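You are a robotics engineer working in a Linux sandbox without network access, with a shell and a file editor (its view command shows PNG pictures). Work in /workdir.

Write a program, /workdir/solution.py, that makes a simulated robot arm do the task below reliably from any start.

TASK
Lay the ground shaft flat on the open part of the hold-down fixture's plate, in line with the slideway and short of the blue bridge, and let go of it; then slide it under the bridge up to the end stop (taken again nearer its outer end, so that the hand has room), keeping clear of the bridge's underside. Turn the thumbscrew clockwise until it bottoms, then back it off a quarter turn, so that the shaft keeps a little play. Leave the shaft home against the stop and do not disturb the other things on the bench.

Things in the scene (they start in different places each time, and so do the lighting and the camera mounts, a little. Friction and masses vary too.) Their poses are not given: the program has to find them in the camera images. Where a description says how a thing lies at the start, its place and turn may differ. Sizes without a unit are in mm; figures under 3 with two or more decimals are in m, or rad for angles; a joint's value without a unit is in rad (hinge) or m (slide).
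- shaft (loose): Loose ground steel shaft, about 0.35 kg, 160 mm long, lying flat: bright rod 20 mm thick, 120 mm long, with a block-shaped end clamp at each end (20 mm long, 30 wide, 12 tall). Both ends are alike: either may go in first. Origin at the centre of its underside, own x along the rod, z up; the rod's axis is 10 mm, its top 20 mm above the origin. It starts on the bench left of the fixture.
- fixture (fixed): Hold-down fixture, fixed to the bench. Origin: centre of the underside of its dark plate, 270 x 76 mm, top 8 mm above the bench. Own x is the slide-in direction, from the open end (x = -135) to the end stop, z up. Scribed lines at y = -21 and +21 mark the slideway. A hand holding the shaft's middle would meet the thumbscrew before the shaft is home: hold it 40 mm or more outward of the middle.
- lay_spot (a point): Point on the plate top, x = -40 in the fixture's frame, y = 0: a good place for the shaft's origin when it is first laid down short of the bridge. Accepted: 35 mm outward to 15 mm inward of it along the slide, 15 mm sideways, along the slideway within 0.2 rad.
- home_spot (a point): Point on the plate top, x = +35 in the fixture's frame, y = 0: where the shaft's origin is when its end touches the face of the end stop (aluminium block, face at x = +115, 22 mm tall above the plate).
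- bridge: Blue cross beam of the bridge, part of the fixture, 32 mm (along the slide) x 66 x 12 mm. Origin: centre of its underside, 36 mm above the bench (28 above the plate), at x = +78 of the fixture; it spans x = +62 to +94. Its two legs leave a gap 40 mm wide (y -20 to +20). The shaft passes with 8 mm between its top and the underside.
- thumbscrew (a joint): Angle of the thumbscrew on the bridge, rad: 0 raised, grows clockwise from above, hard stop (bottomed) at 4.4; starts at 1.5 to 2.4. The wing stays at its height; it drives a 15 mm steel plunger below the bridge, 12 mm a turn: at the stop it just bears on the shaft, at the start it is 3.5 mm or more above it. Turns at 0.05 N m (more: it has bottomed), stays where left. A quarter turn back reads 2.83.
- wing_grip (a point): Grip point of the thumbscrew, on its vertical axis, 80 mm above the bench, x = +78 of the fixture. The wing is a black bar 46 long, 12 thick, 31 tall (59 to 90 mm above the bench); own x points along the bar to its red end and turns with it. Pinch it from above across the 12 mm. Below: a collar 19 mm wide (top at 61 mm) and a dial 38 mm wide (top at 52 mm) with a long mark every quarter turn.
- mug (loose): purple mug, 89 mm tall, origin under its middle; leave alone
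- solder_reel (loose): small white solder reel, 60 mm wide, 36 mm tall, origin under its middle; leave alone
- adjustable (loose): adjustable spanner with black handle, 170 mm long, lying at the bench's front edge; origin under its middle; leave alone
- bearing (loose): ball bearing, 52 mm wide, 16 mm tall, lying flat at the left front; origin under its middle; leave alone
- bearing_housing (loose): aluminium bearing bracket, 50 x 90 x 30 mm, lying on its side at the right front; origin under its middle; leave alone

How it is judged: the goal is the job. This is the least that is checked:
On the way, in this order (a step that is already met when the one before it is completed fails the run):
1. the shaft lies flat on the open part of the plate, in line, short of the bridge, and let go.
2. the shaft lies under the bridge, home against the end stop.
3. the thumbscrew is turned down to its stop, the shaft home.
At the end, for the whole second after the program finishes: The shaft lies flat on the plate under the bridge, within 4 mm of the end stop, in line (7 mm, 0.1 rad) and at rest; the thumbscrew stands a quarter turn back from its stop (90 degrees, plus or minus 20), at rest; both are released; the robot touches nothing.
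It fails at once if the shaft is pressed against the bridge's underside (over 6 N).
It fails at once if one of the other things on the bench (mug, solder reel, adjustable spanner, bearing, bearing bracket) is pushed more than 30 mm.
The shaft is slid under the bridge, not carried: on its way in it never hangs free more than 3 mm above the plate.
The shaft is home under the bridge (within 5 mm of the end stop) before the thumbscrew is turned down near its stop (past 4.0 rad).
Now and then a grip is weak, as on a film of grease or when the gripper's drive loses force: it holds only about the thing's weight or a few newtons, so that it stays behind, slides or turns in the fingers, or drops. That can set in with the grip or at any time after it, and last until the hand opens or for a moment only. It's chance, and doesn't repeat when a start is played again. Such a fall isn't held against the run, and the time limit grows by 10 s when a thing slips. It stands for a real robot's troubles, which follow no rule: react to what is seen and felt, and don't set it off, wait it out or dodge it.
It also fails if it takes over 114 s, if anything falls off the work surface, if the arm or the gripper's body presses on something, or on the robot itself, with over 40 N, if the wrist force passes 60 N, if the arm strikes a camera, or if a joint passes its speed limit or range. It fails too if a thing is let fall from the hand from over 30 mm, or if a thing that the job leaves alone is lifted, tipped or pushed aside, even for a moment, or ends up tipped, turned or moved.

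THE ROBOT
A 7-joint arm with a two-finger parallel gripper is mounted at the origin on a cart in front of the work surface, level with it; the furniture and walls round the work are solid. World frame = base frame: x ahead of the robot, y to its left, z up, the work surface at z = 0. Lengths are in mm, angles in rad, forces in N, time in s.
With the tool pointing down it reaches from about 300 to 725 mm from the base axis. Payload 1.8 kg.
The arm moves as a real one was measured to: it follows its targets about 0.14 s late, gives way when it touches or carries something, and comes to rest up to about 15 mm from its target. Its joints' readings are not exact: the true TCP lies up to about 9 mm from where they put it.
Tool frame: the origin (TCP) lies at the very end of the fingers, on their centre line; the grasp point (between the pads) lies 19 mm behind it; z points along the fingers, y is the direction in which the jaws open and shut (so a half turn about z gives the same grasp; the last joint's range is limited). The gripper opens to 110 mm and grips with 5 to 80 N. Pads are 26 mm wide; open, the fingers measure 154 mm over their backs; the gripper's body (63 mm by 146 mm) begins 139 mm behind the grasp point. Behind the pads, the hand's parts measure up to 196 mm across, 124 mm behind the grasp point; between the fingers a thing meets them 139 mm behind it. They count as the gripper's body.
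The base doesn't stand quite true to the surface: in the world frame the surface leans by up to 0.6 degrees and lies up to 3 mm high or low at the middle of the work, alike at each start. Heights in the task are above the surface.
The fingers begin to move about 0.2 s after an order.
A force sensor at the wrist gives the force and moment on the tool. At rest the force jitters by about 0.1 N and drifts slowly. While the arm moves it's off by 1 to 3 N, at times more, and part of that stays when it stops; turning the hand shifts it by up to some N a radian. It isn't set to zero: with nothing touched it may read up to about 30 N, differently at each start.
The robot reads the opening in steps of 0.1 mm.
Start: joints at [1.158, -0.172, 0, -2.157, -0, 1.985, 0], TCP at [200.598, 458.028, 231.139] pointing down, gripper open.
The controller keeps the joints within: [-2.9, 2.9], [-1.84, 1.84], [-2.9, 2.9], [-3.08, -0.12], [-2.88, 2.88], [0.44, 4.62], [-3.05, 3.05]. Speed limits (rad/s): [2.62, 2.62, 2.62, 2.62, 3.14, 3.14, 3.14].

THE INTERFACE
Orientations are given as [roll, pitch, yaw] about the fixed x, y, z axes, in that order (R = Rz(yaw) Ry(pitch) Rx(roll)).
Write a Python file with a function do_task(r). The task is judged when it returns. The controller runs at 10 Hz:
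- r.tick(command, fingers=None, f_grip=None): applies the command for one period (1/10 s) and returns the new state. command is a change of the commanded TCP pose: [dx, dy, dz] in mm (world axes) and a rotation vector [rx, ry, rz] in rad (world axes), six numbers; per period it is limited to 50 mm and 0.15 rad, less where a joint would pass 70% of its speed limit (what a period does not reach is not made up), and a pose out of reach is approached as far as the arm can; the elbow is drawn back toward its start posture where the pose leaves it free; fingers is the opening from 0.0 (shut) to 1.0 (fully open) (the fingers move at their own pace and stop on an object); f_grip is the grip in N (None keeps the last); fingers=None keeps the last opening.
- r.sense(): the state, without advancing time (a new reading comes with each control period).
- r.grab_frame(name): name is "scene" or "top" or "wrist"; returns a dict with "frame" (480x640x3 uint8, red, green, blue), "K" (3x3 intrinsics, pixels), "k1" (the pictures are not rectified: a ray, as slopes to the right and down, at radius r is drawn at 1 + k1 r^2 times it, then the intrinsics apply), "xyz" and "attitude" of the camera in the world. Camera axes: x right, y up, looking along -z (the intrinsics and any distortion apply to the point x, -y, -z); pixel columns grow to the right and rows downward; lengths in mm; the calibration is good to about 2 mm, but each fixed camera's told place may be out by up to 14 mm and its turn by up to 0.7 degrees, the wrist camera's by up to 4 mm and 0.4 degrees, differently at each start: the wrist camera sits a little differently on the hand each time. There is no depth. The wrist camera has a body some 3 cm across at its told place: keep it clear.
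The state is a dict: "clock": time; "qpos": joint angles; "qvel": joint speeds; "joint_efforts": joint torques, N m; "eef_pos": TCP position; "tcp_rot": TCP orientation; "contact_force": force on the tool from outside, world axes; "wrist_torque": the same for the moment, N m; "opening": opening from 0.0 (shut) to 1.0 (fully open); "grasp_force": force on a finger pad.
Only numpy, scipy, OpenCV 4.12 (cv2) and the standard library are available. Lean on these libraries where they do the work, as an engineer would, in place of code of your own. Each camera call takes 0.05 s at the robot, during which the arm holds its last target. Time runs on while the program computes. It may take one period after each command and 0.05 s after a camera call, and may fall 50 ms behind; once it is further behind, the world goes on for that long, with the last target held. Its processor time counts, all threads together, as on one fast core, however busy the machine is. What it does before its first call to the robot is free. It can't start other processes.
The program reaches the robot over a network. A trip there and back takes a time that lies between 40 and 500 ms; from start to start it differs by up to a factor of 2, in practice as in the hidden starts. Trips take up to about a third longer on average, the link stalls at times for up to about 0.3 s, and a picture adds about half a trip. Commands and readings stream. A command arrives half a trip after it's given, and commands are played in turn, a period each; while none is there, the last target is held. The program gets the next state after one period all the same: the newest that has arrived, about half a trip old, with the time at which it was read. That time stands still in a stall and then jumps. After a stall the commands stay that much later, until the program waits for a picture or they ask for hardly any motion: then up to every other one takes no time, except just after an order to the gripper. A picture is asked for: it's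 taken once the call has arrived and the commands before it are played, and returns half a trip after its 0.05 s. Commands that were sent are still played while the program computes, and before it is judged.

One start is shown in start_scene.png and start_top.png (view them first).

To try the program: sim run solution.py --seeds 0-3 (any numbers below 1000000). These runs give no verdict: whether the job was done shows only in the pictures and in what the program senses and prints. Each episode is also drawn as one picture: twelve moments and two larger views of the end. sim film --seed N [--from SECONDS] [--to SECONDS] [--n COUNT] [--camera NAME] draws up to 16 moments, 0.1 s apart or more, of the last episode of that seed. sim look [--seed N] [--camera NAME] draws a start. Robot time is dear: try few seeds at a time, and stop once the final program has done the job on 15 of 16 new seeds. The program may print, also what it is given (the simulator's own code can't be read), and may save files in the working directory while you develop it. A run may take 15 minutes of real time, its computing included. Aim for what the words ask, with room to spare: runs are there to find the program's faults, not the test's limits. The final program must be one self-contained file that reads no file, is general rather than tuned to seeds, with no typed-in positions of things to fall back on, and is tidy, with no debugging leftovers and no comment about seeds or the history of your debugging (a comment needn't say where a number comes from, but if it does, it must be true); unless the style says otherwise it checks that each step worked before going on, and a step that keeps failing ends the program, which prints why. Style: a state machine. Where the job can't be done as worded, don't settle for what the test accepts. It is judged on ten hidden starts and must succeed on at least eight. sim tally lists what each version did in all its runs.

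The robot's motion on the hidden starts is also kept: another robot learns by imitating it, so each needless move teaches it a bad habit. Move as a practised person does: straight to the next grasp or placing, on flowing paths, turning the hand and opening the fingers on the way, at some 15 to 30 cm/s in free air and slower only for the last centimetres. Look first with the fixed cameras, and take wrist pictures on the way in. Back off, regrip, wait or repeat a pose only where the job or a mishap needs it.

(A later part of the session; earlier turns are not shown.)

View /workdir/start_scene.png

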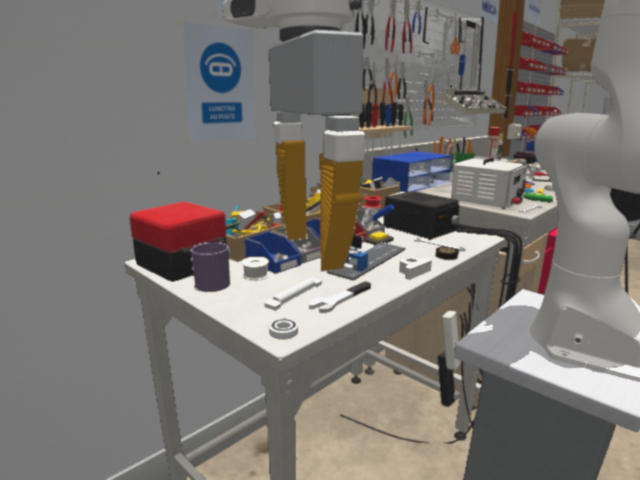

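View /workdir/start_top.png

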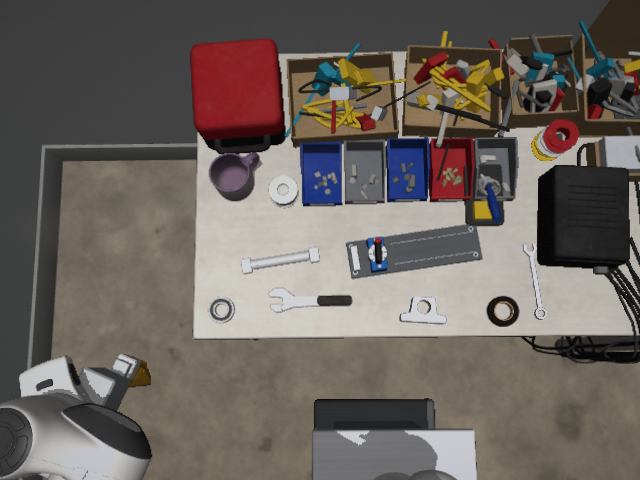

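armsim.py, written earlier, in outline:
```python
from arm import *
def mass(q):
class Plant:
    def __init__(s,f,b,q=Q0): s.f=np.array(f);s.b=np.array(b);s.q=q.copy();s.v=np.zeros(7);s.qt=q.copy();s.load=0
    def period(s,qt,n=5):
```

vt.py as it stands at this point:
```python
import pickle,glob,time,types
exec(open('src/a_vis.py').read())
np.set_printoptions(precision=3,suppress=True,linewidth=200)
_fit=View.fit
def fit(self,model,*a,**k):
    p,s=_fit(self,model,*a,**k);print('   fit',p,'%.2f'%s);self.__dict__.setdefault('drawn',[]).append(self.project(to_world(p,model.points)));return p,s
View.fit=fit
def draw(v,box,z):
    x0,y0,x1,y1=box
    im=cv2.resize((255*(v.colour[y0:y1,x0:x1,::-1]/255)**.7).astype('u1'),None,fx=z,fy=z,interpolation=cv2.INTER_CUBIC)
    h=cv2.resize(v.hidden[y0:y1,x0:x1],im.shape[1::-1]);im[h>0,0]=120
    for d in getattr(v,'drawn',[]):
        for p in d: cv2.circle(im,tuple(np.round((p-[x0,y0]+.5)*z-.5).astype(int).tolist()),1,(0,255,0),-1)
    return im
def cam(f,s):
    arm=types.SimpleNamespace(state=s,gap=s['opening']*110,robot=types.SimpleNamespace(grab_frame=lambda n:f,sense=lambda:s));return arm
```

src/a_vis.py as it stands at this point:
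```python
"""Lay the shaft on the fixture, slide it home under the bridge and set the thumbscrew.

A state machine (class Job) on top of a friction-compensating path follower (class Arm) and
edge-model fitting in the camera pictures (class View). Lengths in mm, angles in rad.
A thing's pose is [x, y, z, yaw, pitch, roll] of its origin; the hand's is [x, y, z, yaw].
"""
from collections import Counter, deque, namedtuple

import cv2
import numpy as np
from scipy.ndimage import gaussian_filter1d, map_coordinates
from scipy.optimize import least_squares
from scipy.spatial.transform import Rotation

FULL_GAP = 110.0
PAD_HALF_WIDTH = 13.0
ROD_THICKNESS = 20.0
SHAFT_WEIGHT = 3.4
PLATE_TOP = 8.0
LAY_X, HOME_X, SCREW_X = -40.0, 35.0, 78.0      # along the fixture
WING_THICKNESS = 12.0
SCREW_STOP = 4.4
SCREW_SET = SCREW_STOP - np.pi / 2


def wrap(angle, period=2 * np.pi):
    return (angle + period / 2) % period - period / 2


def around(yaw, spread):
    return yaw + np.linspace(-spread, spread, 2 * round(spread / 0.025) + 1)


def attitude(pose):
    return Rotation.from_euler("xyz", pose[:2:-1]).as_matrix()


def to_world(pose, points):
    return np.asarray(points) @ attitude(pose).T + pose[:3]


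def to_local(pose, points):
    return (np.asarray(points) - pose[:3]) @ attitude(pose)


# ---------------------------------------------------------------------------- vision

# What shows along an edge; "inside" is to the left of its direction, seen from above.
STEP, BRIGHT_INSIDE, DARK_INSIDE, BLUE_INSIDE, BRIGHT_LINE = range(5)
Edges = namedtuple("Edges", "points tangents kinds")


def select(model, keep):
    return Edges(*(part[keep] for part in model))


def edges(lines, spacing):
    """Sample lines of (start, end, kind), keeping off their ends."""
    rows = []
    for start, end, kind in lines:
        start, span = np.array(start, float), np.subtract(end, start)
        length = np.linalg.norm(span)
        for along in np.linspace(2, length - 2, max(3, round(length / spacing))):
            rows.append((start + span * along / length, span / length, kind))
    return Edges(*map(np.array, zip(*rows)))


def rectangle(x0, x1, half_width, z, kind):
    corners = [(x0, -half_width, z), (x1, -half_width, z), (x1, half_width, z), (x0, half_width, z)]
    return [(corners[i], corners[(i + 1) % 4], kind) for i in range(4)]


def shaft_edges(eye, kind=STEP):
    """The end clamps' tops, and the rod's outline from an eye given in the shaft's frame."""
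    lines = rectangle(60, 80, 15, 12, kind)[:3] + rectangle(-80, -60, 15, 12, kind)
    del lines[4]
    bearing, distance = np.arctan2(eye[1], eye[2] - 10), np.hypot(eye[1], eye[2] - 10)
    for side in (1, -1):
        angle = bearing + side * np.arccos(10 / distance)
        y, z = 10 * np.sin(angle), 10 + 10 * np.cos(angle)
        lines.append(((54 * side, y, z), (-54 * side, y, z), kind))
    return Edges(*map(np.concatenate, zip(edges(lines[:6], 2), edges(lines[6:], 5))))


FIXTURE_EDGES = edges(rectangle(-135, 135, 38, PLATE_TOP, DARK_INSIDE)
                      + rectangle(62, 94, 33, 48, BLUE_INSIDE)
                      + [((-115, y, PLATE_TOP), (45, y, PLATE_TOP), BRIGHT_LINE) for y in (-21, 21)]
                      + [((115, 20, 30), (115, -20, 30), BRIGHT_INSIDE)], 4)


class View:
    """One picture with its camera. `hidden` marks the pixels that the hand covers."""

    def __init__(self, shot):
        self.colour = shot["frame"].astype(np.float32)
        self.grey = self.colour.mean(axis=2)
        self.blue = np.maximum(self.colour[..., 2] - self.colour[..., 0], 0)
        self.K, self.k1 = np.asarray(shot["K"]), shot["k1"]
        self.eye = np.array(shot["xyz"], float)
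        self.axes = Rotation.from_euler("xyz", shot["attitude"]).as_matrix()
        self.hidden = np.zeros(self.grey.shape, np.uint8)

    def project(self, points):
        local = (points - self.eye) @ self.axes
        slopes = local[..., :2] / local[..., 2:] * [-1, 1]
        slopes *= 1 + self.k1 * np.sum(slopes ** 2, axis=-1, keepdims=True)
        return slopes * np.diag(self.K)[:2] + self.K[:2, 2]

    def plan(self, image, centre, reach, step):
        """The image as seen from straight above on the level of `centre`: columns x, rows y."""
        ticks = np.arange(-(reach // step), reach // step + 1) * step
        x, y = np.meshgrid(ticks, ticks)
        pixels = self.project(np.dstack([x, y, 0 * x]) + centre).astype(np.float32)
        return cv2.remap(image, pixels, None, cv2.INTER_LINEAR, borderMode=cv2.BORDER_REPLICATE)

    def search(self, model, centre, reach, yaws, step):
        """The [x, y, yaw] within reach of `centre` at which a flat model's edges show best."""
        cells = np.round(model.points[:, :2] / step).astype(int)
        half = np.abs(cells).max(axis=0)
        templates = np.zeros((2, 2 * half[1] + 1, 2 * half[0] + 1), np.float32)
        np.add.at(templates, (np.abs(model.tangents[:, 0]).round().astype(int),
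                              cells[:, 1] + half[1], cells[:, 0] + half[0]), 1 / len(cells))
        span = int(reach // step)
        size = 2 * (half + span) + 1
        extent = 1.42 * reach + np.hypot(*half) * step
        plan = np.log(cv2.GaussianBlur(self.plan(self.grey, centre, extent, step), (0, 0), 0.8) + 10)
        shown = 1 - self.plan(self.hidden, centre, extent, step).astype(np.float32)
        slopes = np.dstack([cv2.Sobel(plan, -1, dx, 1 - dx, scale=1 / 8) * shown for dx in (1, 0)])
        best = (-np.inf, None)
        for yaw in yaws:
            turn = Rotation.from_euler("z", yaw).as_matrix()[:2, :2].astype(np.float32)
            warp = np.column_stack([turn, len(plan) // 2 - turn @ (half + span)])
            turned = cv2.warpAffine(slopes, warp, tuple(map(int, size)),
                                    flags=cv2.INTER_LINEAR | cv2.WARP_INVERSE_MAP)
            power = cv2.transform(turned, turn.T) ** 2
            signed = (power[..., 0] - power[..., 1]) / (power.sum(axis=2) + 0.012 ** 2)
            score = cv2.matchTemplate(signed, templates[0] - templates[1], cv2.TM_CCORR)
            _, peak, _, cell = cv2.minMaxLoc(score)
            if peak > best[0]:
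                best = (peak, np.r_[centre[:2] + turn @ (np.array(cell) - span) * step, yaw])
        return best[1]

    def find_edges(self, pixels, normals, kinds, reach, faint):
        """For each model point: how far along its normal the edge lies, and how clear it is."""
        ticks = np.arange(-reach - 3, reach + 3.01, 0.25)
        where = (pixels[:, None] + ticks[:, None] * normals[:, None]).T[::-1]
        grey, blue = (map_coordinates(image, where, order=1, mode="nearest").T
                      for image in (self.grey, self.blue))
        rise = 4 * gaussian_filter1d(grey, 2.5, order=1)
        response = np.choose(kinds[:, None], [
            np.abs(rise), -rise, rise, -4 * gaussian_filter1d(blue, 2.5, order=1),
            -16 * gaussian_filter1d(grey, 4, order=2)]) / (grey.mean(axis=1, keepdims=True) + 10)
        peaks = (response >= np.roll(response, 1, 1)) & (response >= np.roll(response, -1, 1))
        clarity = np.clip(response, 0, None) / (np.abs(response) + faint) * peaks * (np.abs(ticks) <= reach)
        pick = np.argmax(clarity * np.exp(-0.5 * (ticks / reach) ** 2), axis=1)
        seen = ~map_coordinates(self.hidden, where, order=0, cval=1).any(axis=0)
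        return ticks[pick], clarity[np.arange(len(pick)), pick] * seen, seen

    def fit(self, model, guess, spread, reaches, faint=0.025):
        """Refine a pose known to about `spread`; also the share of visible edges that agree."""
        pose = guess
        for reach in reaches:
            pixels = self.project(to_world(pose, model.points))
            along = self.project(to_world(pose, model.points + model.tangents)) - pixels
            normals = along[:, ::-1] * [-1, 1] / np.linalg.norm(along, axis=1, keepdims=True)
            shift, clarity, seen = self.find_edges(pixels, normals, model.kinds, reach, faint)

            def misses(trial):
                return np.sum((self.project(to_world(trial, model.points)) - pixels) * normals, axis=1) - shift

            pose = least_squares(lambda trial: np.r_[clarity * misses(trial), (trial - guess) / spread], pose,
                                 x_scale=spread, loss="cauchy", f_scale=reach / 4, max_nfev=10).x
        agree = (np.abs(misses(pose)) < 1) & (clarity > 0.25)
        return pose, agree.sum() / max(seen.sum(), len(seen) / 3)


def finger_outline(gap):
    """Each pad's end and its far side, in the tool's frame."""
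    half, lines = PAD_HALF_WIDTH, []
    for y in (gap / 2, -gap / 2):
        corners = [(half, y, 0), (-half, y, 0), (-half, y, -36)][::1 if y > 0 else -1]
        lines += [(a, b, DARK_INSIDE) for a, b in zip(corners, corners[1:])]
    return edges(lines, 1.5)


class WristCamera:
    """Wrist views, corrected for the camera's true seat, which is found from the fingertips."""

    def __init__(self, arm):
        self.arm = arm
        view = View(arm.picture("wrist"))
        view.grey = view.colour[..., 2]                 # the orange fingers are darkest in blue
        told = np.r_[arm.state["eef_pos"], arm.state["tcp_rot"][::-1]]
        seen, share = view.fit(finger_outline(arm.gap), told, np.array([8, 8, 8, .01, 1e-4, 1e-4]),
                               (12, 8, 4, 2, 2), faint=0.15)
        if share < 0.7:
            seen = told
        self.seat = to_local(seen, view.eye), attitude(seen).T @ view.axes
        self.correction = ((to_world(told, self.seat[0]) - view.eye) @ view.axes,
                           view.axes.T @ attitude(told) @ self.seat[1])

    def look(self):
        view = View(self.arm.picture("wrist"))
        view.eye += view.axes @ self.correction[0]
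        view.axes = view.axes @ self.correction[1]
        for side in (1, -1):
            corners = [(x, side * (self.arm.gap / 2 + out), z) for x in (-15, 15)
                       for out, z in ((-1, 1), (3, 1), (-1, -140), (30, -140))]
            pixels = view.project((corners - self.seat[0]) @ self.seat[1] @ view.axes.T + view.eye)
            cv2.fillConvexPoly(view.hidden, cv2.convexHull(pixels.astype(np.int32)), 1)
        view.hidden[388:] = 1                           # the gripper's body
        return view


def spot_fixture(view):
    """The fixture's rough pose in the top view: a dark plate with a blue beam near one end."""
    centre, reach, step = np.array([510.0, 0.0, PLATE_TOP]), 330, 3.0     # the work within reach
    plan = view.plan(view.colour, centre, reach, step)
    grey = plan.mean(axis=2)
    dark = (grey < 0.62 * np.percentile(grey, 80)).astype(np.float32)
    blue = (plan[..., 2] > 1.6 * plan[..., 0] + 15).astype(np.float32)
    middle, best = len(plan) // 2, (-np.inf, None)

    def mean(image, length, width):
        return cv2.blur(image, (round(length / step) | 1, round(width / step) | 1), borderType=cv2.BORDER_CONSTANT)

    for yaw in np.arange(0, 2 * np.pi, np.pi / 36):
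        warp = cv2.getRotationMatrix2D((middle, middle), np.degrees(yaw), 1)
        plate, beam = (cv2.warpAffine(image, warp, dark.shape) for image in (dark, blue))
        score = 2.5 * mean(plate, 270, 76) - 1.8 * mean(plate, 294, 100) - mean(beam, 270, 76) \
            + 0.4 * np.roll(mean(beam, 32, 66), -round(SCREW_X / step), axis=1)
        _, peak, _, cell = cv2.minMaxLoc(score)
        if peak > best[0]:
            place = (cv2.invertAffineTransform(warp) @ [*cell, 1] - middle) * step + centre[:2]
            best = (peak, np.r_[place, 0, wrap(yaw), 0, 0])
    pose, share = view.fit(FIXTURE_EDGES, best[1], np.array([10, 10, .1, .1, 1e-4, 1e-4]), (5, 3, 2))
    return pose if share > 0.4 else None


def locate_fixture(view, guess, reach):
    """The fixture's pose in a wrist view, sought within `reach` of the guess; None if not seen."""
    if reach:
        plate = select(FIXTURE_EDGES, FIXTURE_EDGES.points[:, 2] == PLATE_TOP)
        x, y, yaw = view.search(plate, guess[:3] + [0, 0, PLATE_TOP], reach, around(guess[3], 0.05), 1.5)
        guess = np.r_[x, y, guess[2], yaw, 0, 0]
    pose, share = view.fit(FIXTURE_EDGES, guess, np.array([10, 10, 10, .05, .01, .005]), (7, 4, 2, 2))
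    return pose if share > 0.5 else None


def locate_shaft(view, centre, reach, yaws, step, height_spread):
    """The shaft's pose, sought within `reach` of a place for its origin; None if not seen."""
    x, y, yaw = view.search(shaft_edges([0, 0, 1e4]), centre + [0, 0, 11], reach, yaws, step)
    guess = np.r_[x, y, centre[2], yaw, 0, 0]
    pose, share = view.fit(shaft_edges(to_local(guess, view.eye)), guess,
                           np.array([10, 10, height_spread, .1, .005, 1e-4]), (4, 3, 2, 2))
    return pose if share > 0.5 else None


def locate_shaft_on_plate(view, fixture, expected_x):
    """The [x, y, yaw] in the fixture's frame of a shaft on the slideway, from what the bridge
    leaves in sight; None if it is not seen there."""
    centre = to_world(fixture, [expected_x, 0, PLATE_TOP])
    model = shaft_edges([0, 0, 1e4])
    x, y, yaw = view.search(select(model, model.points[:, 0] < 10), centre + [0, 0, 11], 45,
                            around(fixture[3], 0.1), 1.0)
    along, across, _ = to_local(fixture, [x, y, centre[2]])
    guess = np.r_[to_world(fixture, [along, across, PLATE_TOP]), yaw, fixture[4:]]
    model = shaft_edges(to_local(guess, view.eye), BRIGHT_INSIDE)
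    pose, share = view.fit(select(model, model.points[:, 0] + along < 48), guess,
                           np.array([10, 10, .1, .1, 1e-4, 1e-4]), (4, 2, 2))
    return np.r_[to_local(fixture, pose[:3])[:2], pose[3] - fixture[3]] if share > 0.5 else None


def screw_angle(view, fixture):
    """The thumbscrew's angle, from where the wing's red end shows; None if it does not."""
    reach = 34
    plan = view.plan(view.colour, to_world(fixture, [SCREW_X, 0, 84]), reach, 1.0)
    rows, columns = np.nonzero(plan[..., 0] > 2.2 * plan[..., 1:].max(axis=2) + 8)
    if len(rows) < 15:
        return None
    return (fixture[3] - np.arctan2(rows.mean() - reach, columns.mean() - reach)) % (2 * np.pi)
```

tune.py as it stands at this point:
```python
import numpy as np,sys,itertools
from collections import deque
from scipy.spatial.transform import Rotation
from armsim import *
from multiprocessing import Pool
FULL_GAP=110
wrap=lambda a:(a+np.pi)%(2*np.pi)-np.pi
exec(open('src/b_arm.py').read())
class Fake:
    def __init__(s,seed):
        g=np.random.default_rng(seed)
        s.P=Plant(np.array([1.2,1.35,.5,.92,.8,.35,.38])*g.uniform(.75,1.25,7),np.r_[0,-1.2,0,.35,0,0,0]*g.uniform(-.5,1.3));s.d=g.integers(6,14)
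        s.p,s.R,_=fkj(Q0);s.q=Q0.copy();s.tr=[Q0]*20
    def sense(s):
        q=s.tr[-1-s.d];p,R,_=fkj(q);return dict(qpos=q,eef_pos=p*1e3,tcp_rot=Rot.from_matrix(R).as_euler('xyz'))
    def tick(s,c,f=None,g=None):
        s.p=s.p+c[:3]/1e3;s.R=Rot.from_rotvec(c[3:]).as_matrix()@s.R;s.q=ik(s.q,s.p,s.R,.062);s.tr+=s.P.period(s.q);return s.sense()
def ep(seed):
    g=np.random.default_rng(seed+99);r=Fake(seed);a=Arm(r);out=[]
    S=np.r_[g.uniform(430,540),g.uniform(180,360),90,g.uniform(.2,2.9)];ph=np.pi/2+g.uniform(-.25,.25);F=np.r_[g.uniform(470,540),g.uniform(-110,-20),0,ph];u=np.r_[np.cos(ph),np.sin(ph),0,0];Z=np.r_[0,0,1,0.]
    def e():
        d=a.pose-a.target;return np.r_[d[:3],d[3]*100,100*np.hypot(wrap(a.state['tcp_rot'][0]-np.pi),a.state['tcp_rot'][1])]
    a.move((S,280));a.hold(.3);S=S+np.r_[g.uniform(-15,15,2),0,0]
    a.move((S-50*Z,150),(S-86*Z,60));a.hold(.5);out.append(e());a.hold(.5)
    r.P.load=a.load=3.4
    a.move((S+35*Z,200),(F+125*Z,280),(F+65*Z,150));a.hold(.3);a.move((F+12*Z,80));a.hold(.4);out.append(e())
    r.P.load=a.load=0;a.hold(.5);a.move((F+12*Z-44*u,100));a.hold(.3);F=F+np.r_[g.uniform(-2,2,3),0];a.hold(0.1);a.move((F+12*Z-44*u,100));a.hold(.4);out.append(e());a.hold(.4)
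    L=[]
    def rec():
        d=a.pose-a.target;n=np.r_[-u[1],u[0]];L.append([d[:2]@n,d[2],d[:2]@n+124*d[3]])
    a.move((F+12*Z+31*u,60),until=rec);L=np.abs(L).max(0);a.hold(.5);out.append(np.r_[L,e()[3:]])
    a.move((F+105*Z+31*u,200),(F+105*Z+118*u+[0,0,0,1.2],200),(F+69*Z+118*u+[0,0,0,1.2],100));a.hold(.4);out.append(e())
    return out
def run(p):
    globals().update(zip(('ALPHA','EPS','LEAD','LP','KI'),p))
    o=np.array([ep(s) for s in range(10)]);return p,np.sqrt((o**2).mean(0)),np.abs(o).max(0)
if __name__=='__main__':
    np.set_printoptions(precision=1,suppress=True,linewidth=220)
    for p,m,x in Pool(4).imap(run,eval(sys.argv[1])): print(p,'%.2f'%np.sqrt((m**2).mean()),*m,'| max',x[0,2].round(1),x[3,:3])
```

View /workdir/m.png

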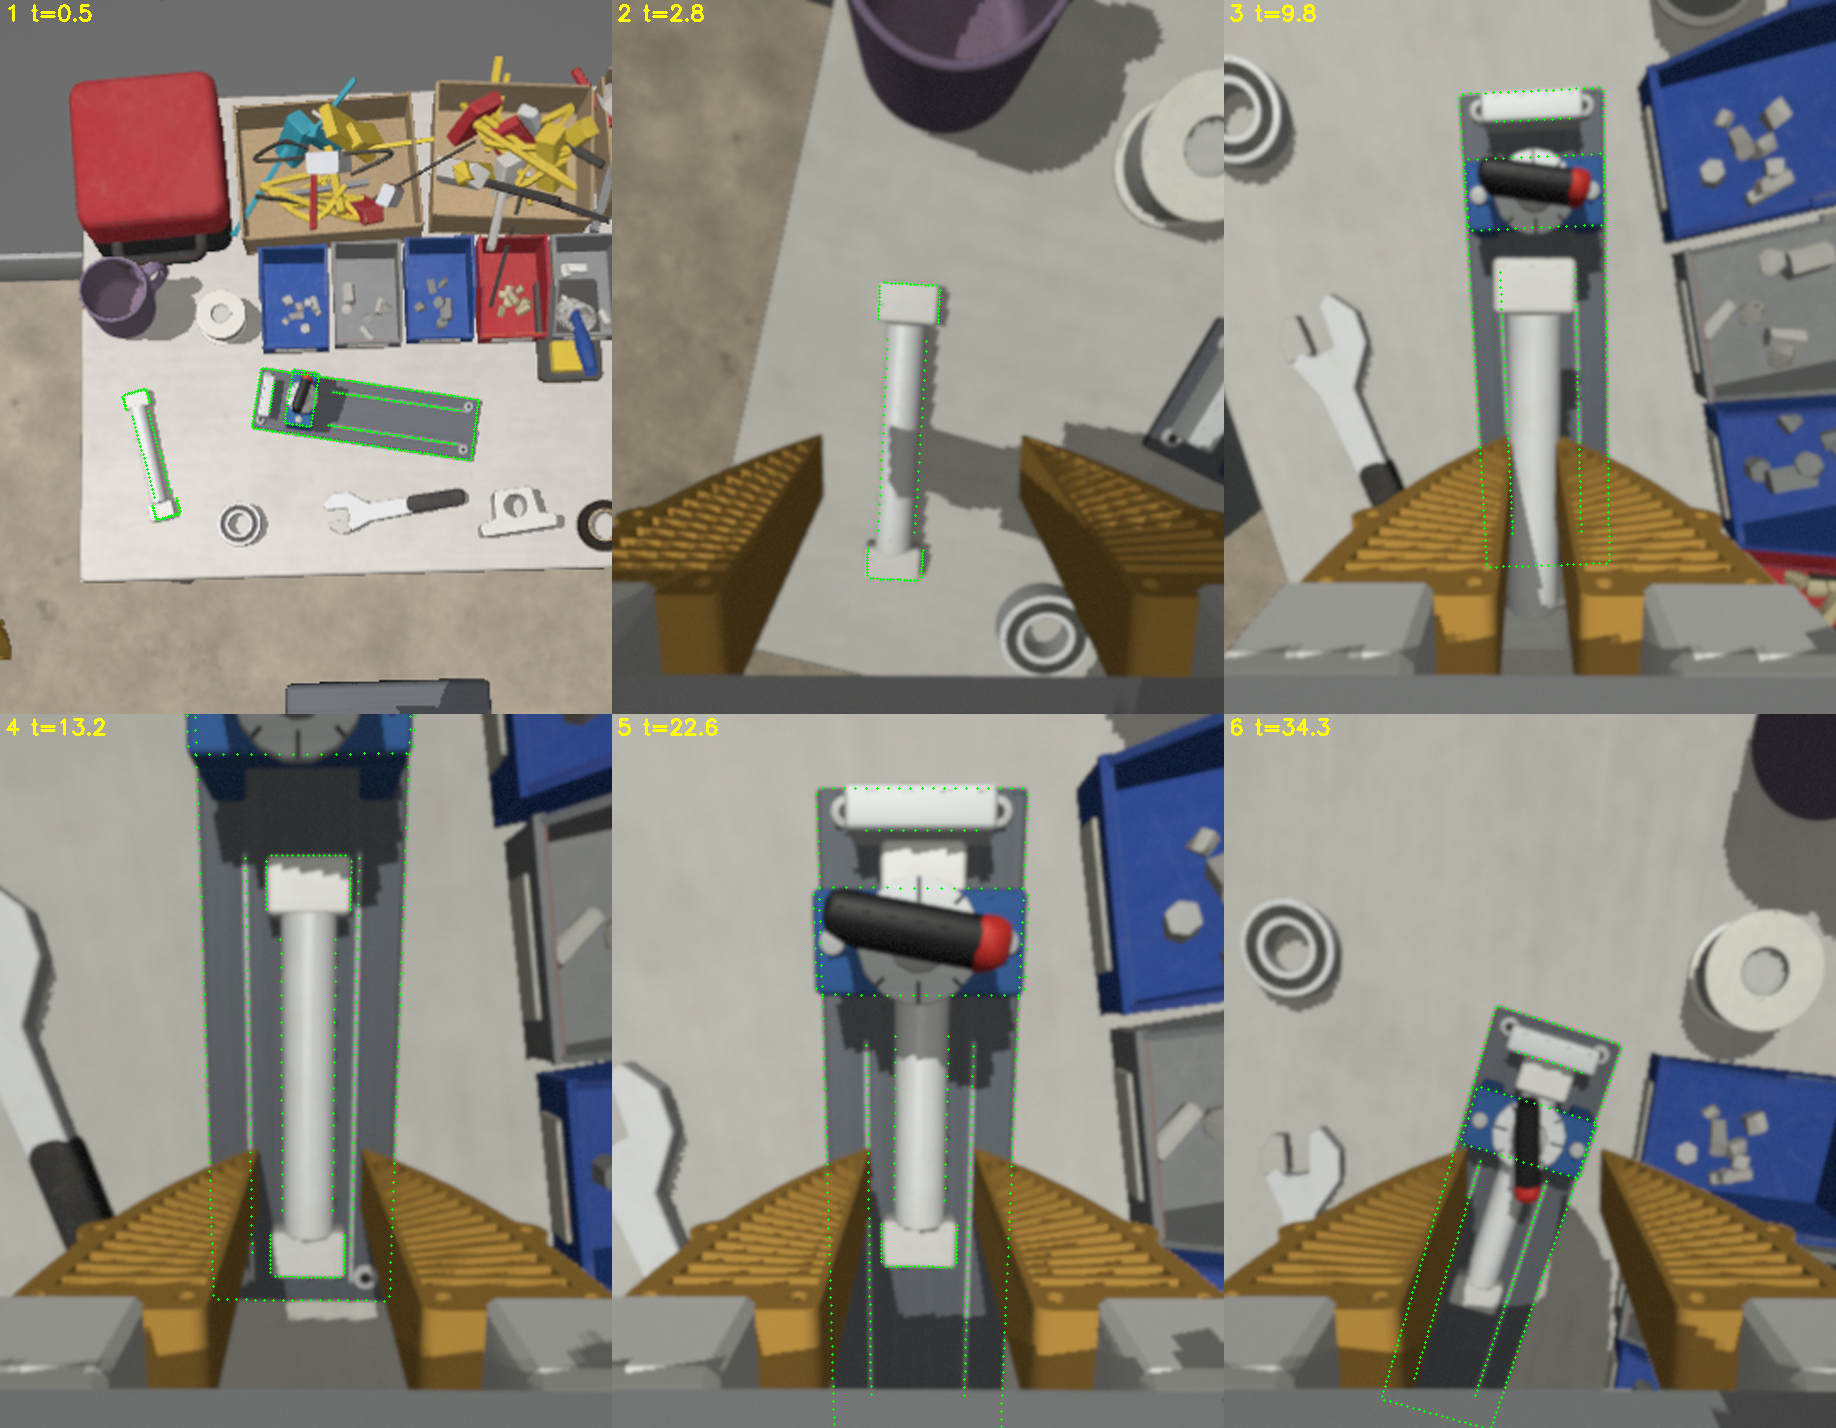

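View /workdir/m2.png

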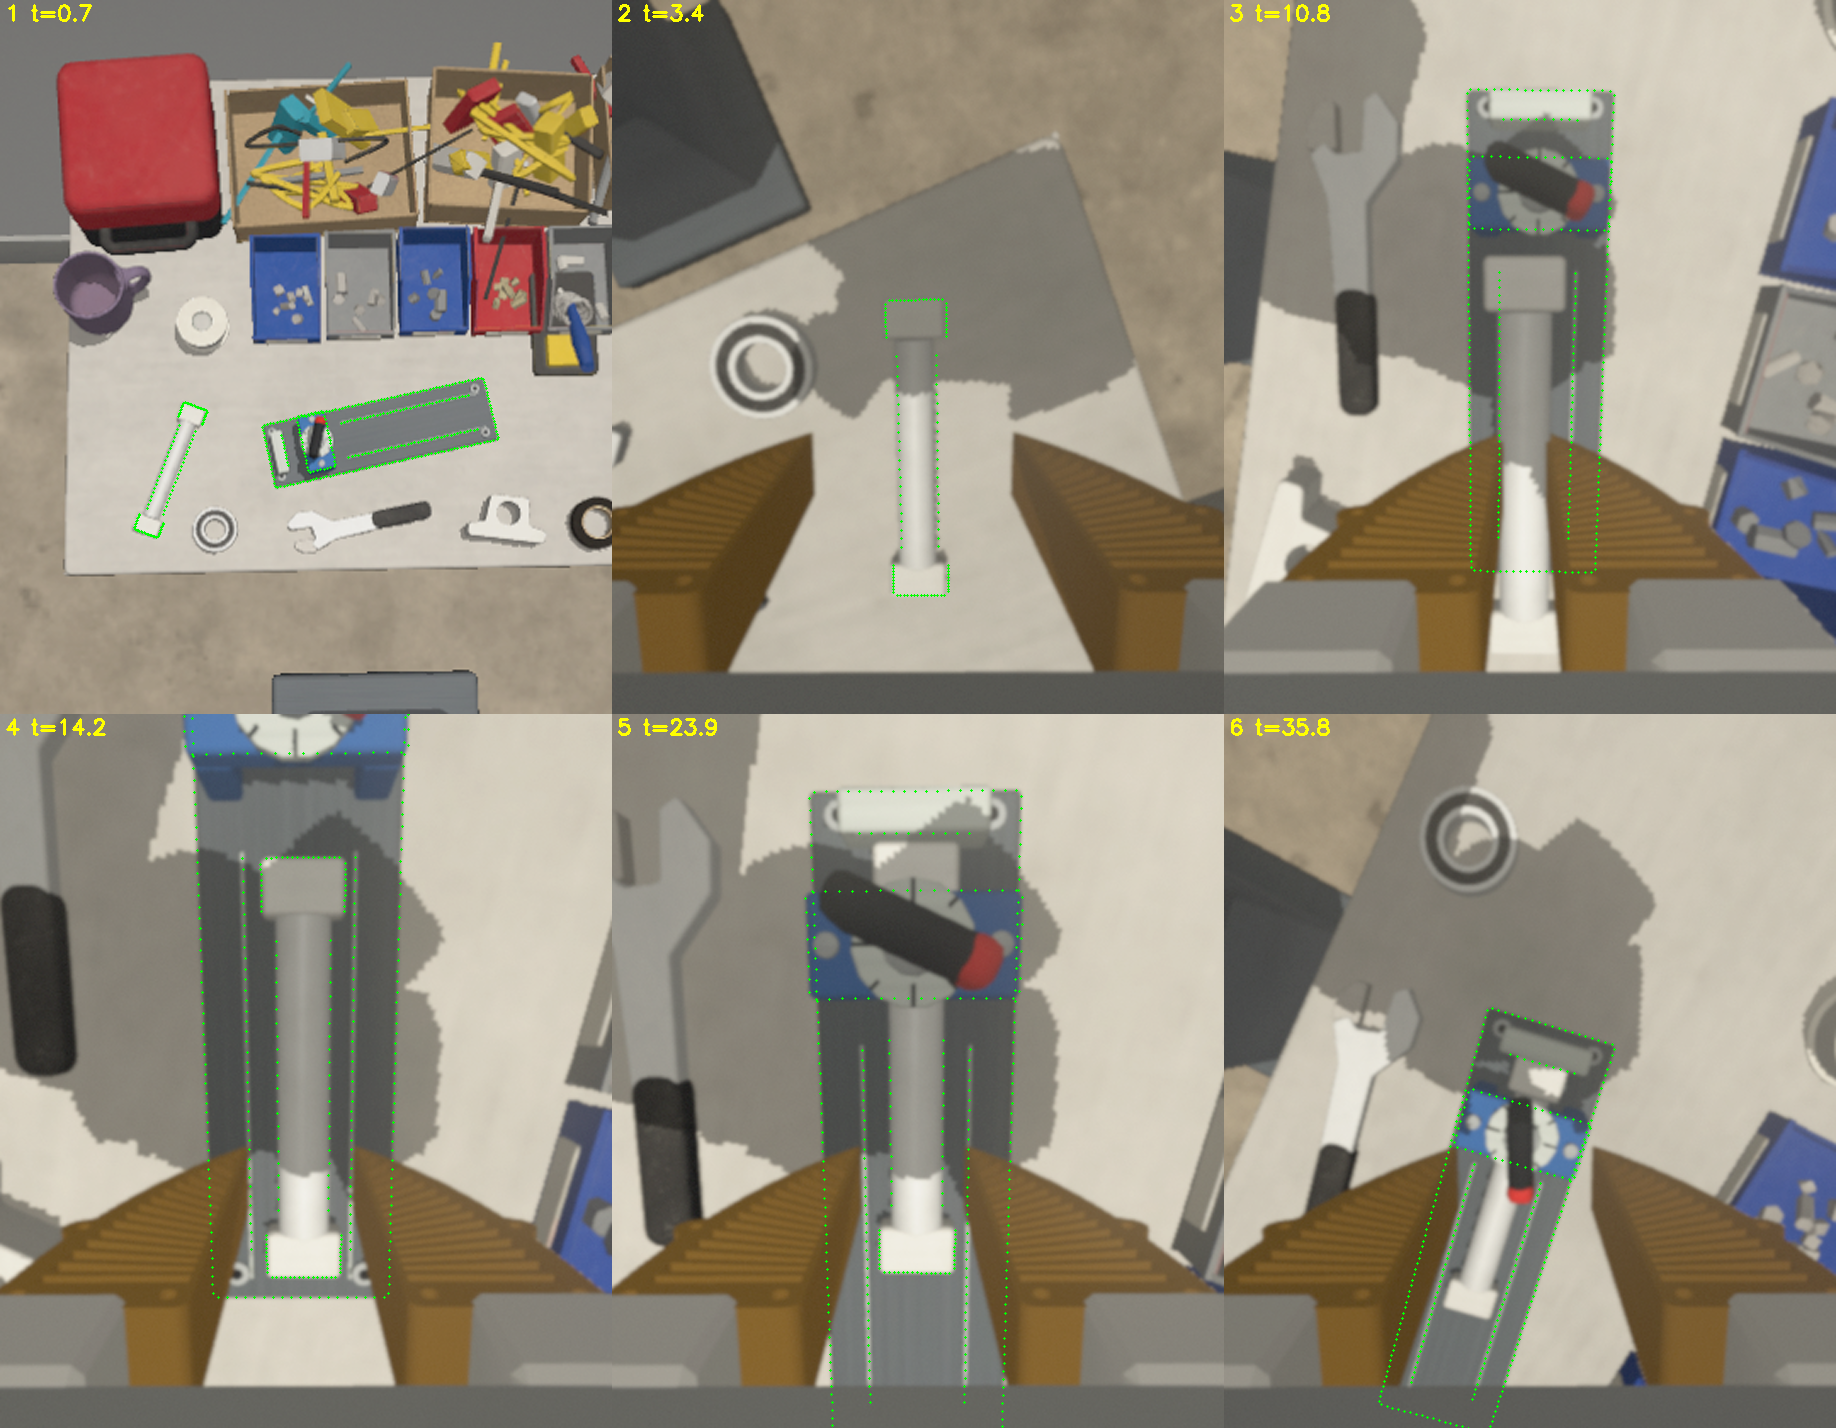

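```bash
cd /workdir; cat > an5.py <<'E'
from armsim import *
import pickle,sys
from scipy.optimize import least_squares
from multiprocessing import Pool
np.set_printoptions(precision=2,suppress=True,linewidth=200)
def go(n):
    L=pickle.load(open(n,'rb'));T=L['ticks'];out=n+'\n'
    E=np.array([s['joint_efforts'] for t,s,o in T]);V=np.array([s['qvel'] for t,s,o in T]);Q=np.array([s['qpos'] for t,s,o in T]);c=np.array([s['clock'] for t,s,o in T])
    def grav(q):
        F=frames(q);cols=[]
        for l in range(1,7):
            for v in ([0,0,0,1],[1,0,0,0],[0,1,0,0],[0,0,1,0]):
                p=(F[l]@v)[:3];c=np.zeros(7)
                for j in range(l+1): c[j]=np.cross(F[j,:3,2],p-v[3]*F[j,:3,3])[2]
                cols.append(c)
        return np.array(cols).T
    A=[];b=[];acc=np.gradient(V,axis=0)*10
    for i,(t,s,o) in enumerate(T):
        if s['grasp_force']>0: continue
        G=grav(Q[i]);Ma=mass(Q[i])@acc[i]
        for j in range(7):
            if abs(V[i,j])>.015:
                f=np.zeros(21);f[j]=np.sign(V[i,j]);f[7+j]=V[i,j];f[14+j]=np.sign(V[i,j])*(abs(V[i,j])<.06);A.append(np.r_[f,Ma[j],G[j]]);b.append(E[i,j])
    x=np.linalg.lstsq(np.array(A),np.array(b),rcond=1e-6)[0]
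    return out+'coulomb %s\nvisc %s\nslow extra %s %s'%(x[:7],x[7:14],x[14:21],x[21])
for r in Pool(3).map(go,['d/r_2170294.pkl','d/r_2171399.pkl','d/r_2171395.pkl']): print(r)
E
python3 an5.py; cat > t2.py <<'E'
from vt import *
ims=[]
for n in ['d/r_2170294.pkl','d/r_2171399.pkl','d/r_2171395.pkl']:
    L=pickle.load(open(n,'rb'));f=L['pics'][2][2];px=[x for x in L['fits'] if x[0]==2][0][1]
    row=[]
    for sel in (px[:35],px[35:70]):
        c=sel.mean(0).astype(int);x0,y0=c-30
        im=f['frame'][y0:y0+60,x0:x0+60,::-1];im=cv2.normalize(im,None,0,255,cv2.NORM_MINMAX)
        im=cv2.resize(im,None,fx=9,fy=9,interpolation=cv2.INTER_CUBIC)
        for p in px: cv2.circle(im,tuple(np.round((p-[x0,y0]+.5)*9-.5).astype(int).tolist()),2,(0,255,0),-1)
        row.append(im)
    ims.append(np.vstack(row))
cv2.imwrite('m.png',np.hstack(ims))
E
python3 t2.py
```

View /workdir/m.png

```text
d/r_2170294.pkl
coulomb [0.97 1.79 0.91 0.81 0.86 0.25 0.38]
visc [ 0.37 -1.33 -3.24  0.14 -0.37  0.3  -0.03]
slow extra [ 0.17 -0.22  0.12 -0.01 -0.01  0.07  0.02] 0.9686792916306832
d/r_2171399.pkl
coulomb [0.76 1.67 0.54 0.99 0.91 0.29 0.37]
visc [ 1.97 -0.45 -2.82 -1.23  0.82  0.18 -0.03]
slow extra [ 0.37 -0.27  0.04 -0.03  0.04  0.07  0.02] 1.0762716585898942
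d/r_2171395.pkl
coulomb [1.11 1.45 0.8  0.95 0.98 0.34 0.38]
visc [-0.55  0.01 -4.91 -0.65 -0.39  0.33 -0.06]
slow extra [ 0.01 -0.   -0.22  0.03 -0.04  0.    0.01] 0.9725574659566593
```

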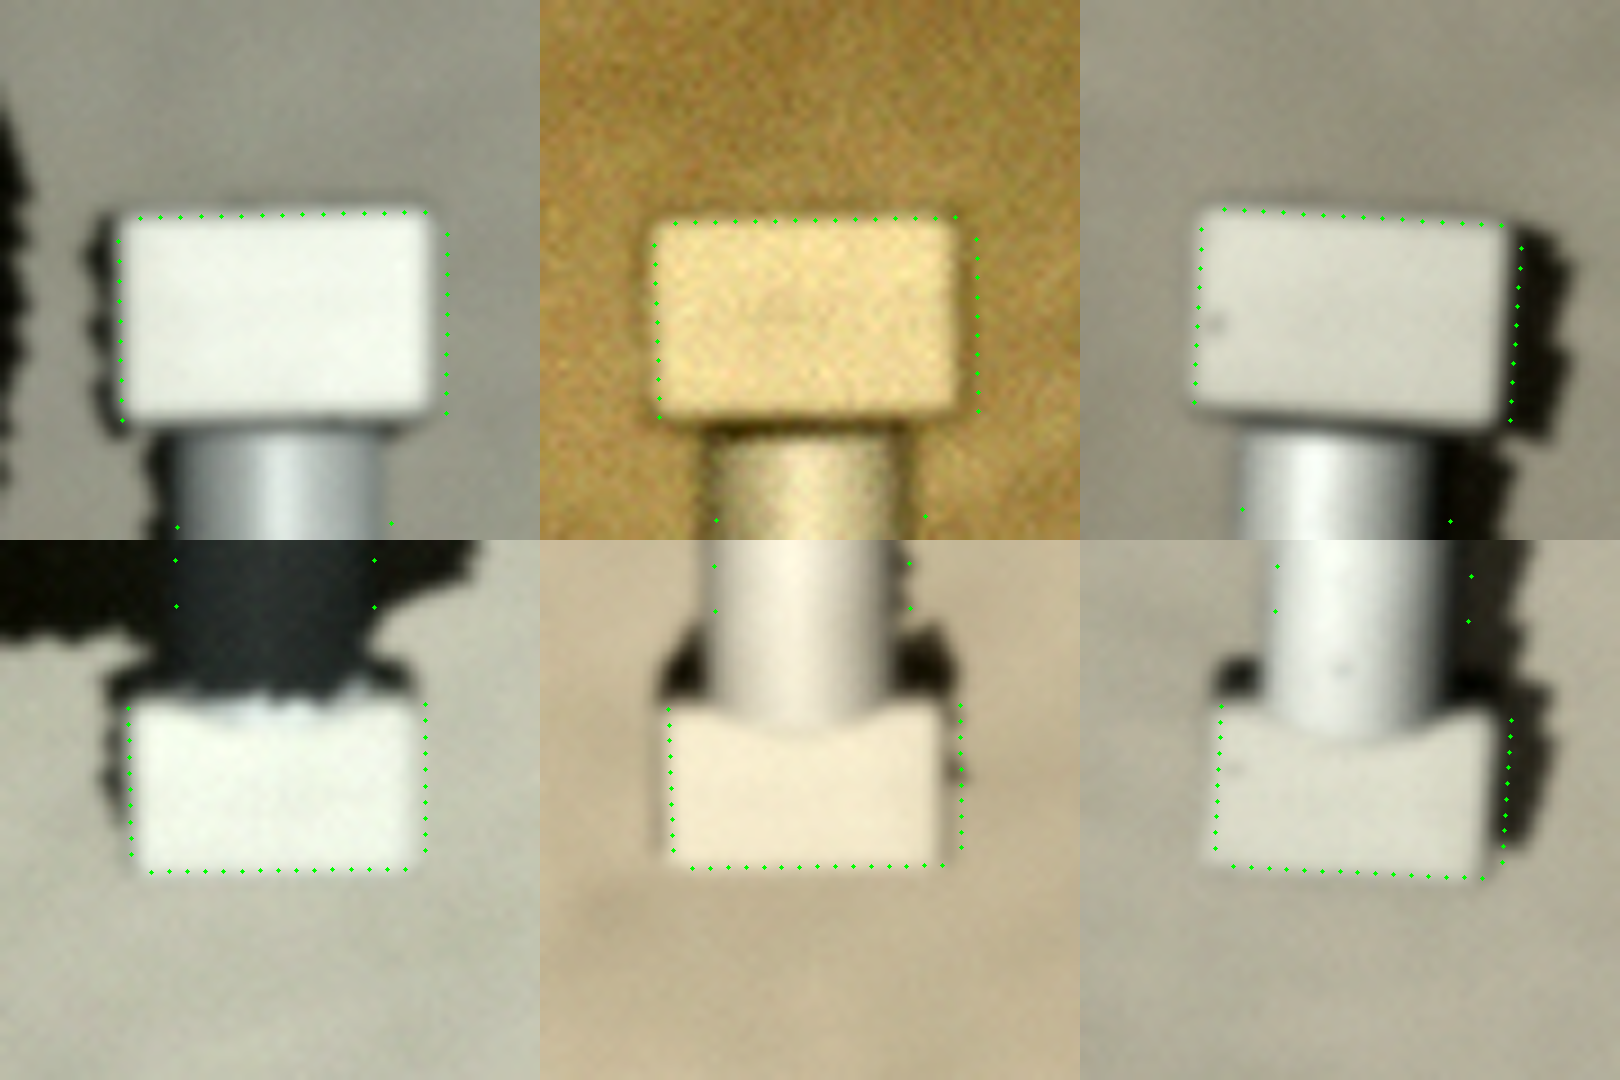

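```bash
cd /workdir; python3 - <<'E'
s=open('src/a_vis.py').read()
a=s.index("def shaft_edges");b=s.index("FIXTURE_EDGES = ")
s=s[:a]+'''def shaft_edges(eye):
    """The end clamps' tops and the rod's bright part, for an eye given in the shaft's frame."""
    rim = 0.75                              # the dark bevel round each bright face
    radius = ROD_THICKNESS / 2 - rim
    front = rectangle(60, 80 - rim, 15 - rim, 12, BRIGHT_INSIDE)[:3]
    rear = [(np.multiply(a, [-1, -1, 1]), np.multiply(b, [-1, -1, 1]), kind) for a, b, kind in front]
    bearing, distance = np.arctan2(eye[1], eye[2] - 10), np.hypot(eye[1], eye[2] - 10)
    rod = []
    for side in (1, -1):
        angle = bearing + side * np.arccos(radius / distance)
        y, z = radius * np.sin(angle), 10 + radius * np.cos(angle)
        rod.append(((54 * side, y, z), (-54 * side, y, z), BRIGHT_INSIDE))
    return Edges(*map(np.concatenate, zip(edges(front + rear, 2), edges(rod, 6))))


'''+s[b:]
s=s.replace("view.eye), BRIGHT_INSIDE)","view.eye))").replace("STEP, BRIGHT_INSIDE, DARK_INSIDE, BLUE_INSIDE, BRIGHT_LINE = range(5)","BRIGHT_INSIDE, DARK_INSIDE, BLUE_INSIDE, BRIGHT_LINE = range(4)").replace("np.abs(rise), -rise,","-rise,")
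s=s.replace("corners = [(half, y, 0), (-half, y, 0), (-half, y, -36)]","corners = [(half, y, -TIP_UNSEEN), (-half, y, -TIP_UNSEEN), (-half, y, -38)]")
s=s.replace("PAD_HALF_WIDTH = 13.0\n","PAD_HALF_WIDTH = 13.0\nTIP_UNSEEN = 2.9                                # the fingers touch this far beyond their visible ends\n")
open('src/a_vis.py','w').write(s)
E
cat > t3.py <<'E'
from vt import *
import sys
for n in sys.argv[1:]:
    L=pickle.load(open(n,'rb'));P=L['pics'];print(n)
    def C(k):
        a=cam(*P[k][2:]);a.picture=lambda n:P[k][2];return a
    W=WristCamera(C(0));print(W.seat[0])
    v=View(P[1][2]);F=spot_fixture(v);S=locate_shaft(v,F[:3]+[0,300,0],180,np.arange(0,np.pi,np.pi/45),2,.1)
    W.arm=C(2);locate_shaft(W.look(),S[:3],40,around(S[3],.1),1,10)
    if len(P)==7:
        for k,x in ((4,-40),(5,15)):
            W.arm=C(k);v=W.look();F=locate_fixture(v,[f for f in L['fits'] if f[0]==k][0][2],0);print(locate_shaft_on_plate(v,F,x))
E
python3 t3.py d/r_2170294.pkl d/r_2171399.pkl d/r_2171395.pkl
python3 - <<'E'
s=open('tune.py').read()
s=s.replace("exec(open('src/b_arm.py').read())","exec(open('src/b_arm.py').read().replace('0.9 * JOINT_FRICTION','FR').replace('/ 0.003','/ EPS').replace('3 * ahead','LEAD * ahead').replace('+= 0.8 *','+= LP *').replace('+= 0.07 *','+= KI *'))")
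s=s.replace("np.array([1.2,1.35,.5,.92,.8,.35,.38])*g.uniform(.75,1.25,7)","np.array([1.1,1.5,.6,.95,.95,.34,.38])*g.uniform(.85,1.15,7)").replace("g.uniform(-.5,1.3)","g.uniform(.3,1.5)")
s=s.replace("    return out","""    a.hold(1);L=[];a.creep(-8*Z,2.5,lambda:L.append(a.pose[:2]-a.target[:2]));out.append(np.r_[np.abs(L).max(0),0,0,0])
    return out""")
s=s.replace("('ALPHA','EPS','LEAD','LP','KI'),p)","('FR','EPS','LEAD','LP','KI'),[np.array(x) for x in p])").replace("print(p,","print(p,'\\n   ',").replace("range(10)","range(12)")
open('tune.py','w').write(s)
E
export OMP_NUM_THREADS=1; python3 tune.py "[([1.08,1.2,.45,.83,.54,.31,.32],.003,3,.8,.07)]+list(itertools.product([[1.,1.45,.5,.9,.8,.31,.34],[.8,1.45,.4,.9,.8,.31,.34],[.8,1.45,.4,.9,.4,.31,.34]],[.003,[.008,.003,.008,.003,.008,.003,.003]],[3],[.8],[.04,.08]))"
```

```text
d/r_2170294.pkl
   fit [201.616 454.996 231.532   1.162   0.     -3.141] 1.00
[  69.122   -2.101 -221.375]
   fit [488.76  -63.757   0.006   1.574   0.     -0.   ] 0.94
   fit [499.97  203.815   0.005   2.778  -0.      0.   ] 0.82
   fit [497.253 207.582   5.414   2.788   0.001   0.   ] 0.91
d/r_2171399.pkl
   fit [198.579 456.96  231.079   1.159   0.     -3.141] 1.00
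[  68.531    1.295 -221.825]
   fit [480.558  43.252  -0.002   1.768  -0.     -0.   ] 0.96
   fit [440.992 292.518  -0.004   2.77   -0.      0.   ] 0.80
   fit [464.364 277.21   -9.861   2.768  -0.      0.   ] 0.54
   fit [497.554  26.629   4.829   1.769   0.011  -0.012] 0.91
   fit [506.453 -10.18   18.079   1.767   0.011  -0.012] 0.80
[-37.98   -1.634  -0.002]
   fit [497.461  26.737   5.112   1.769   0.007  -0.011] 0.67
   fit [491.5    60.364  12.875   1.76    0.007  -0.011] 0.84
[34.086 -0.854 -0.009]
d/r_2171395.pkl
   fit [201.464 454.509 230.05    1.152   0.     -3.141] 1.00
[  69.608   -2.848 -222.851]
   fit [534.878  55.487   0.005   1.391  -0.     -0.   ] 0.88
   fit [492.064 321.137   0.005   0.211  -0.001  -0.   ] 0.71
   fit [482.813 321.403   3.393   0.216   0.     -0.   ] 0.78
   fit [528.639  53.803   5.786   1.394   0.008  -0.01 ] 0.90
   fit [524.377  15.176  14.546   1.398   0.008  -0.01 ] 0.95
[-38.843  -2.673   0.004]
   fit [528.467  53.626   5.432   1.394   0.003  -0.009] 0.69
   fit [534.639  87.347  13.337   1.395   0.003  -0.009] 0.95
[34.257 -0.232  0.001]
([1.08, 1.2, 0.45, 0.83, 0.54, 0.31, 0.32], 0.003, 3, 0.8, 0.07) 
    1.19 [0.8 1.5 1.3 0.3 0.3] [1.6 1.6 0.8 0.4 0.4] [0.9 0.6 1.  0.2 0.3] [2.4 1.9 2.4 0.1 0.2] [2.8 1.  1.3 0.2 0.8] [1.1 1.3 0.  0.  0. ] | max 2.4 [3.2 3.6 3.1]
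([1.0, 1.45, 0.5, 0.9, 0.8, 0.31, 0.34], 0.003, 3, 0.8, 0.04) 
    1.02 [0.7 1.  2.  0.3 0.3] [1.2 1.5 1.8 0.3 0.4] [0.9 0.6 0.8 0.3 0.2] [1.7 1.1 1.6 0.1 0.2] [2.  0.9 1.6 0.3 0.7] [0.8 0.9 0.  0.  0. ] | max 3.5 [2.5 1.9 2.4]
([1.0, 1.45, 0.5, 0.9, 0.8, 0.31, 0.34], 0.003, 3, 0.8, 0.08) 
    1.00 [0.6 1.2 1.4 0.3 0.3] [1.2 1.7 1.4 0.4 0.4] [0.8 1.  0.7 0.3 0.2] [1.7 1.2 1.6 0.1 0.2] [2.1 1.1 1.6 0.2 0.7] [0.8 1.  0.  0.  0. ] | max 2.5 [2.9 2.2 2.5]
([1.0, 1.45, 0.5, 0.9, 0.8, 0.31, 0.34], [0.008, 0.003, 0.008, 0.003, 0.008, 0.003, 0.003], 3, 0.8, 0.04) 
    0.99 [0.8 1.  2.  0.3 0.3] [1.2 0.4 1.8 0.2 0.4] [1.  1.2 0.8 0.2 0.4] [1.6 1.2 1.6 0.2 0.3] [2.  0.9 1.4 0.3 0.7] [0.8 0.8 0.  0.  0. ] | max 3.5 [2.4 1.8 2.4]
([1.0, 1.45, 0.5, 0.9, 0.8, 0.31, 0.34], [0.008, 0.003, 0.008, 0.003, 0.008, 0.003, 0.003], 3, 0.8, 0.08) 
    0.96 [0.7 1.2 1.4 0.3 0.3] [1.2 0.3 1.4 0.2 0.4] [0.9 1.1 0.7 0.2 0.3] [1.7 1.2 1.6 0.2 0.2] [2.2 1.1 1.6 0.2 0.7] [0.8 0.8 0.  0.  0. ] | max 2.6 [2.7 2.2 2.3]
([0.8, 1.45, 0.4, 0.9, 0.8, 0.31, 0.34], 0.003, 3, 0.8, 0.04) 
    0.95 [0.7 0.9 2.  0.2 0.3] [1.1 0.9 1.8 0.2 0.4] [0.8 0.5 0.9 0.2 0.2] [1.6 1.2 1.5 0.1 0.2] [1.9 1.  1.5 0.3 0.6] [0.8 0.8 0.  0.  0. ] | max 3.5 [2.3 1.8 2.2]
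([0.8, 1.45, 0.4, 0.9, 0.8, 0.31, 0.34], 0.003, 3, 0.8, 0.08) 
    0.92 [0.6 1.1 1.4 0.3 0.3] [1.2 1.  1.4 0.3 0.4] [0.8 0.7 0.7 0.3 0.2] [1.6 1.2 1.5 0.1 0.2] [2.  1.  1.6 0.2 0.7] [0.8 0.8 0.  0.  0. ] | max 2.6 [2.6 2.2 2.3]
([0.8, 1.45, 0.4, 0.9, 0.8, 0.31, 0.34], [0.008, 0.003, 0.008, 0.003, 0.008, 0.003, 0.003], 3, 0.8, 0.04) 
    0.97 [0.8 1.  2.  0.2 0.3] [1.1 0.4 1.8 0.2 0.4] [1.  1.3 0.8 0.2 0.4] [1.6 1.2 1.5 0.2 0.3] [1.9 0.9 1.3 0.3 0.7] [0.8 0.9 0.  0.  0. ] | max 3.4 [2.3 1.9 2.3]
([0.8, 1.45, 0.4, 0.9, 0.8, 0.31, 0.34], [0.008, 0.003, 0.008, 0.003, 0.008, 0.003, 0.003], 3, 0.8, 0.08) 
    0.92 [0.6 1.  1.3 0.3 0.3] [1.2 0.3 1.4 0.2 0.4] [1.  1.2 0.7 0.2 0.3] [1.6 1.1 1.6 0.2 0.2] [2.1 1.  1.5 0.2 0.7] [0.8 0.7 0.  0.  0. ] | max 2.3 [2.5 2.2 2.1]
([0.8, 1.45, 0.4, 0.9, 0.4, 0.31, 0.34], 0.003, 3, 0.8, 0.04) 
    1.07 [0.5 0.5 2.  0.4 0.3] [1.5 1.1 1.8 0.2 0.7] [1.  1.3 0.8 0.2 0.4] [2.1 1.2 2.2 0.3 0.5] [2.  0.3 1.5 0.2 0.7] [0.8 0.8 0.  0.  0. ] | max 3.3 [3.3 2.  3.7]
([0.8, 1.45, 0.4, 0.9, 0.4, 0.31, 0.34], 0.003, 3, 0.8, 0.08) 
    1.03 [0.6 1.1 1.3 0.2 0.3] [1.3 1.1 1.3 0.2 0.6] [1.  1.1 0.7 0.2 0.3] [1.9 1.2 2.1 0.2 0.3] [2.2 0.8 1.7 0.1 0.7] [0.8 1.1 0.  0.  0. ] | max 2.2 [2.8 2.2 3. ]
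([0.8, 1.45, 0.4, 0.9, 0.4, 0.31, 0.34], [0.008, 0.003, 0.008, 0.003, 0.008, 0.003, 0.003], 3, 0.8, 0.04) 
    1.07 [0.5 0.5 1.9 0.4 0.3] [1.4 0.6 1.8 0.3 0.7] [1.1 1.7 0.8 0.2 0.5] [1.9 1.2 2.  0.4 0.6] [2.  0.4 1.5 0.3 0.7] [0.8 0.9 0.  0.  0. ] | max 3.3 [3.2 1.9 3.7]
([0.8, 1.45, 0.4, 0.9, 0.4, 0.31, 0.34], [0.008, 0.003, 0.008, 0.003, 0.008, 0.003, 0.003], 3, 0.8, 0.08) 
    1.02 [0.6 0.9 1.4 0.3 0.3] [1.3 0.5 1.3 0.2 0.6] [1.1 1.7 0.7 0.2 0.4] [1.9 1.2 2.  0.3 0.4] [2.2 0.6 1.6 0.1 0.7] [0.8 1.  0.  0.  0. ] | max 2.1 [2.8 2.2 3.2]
```

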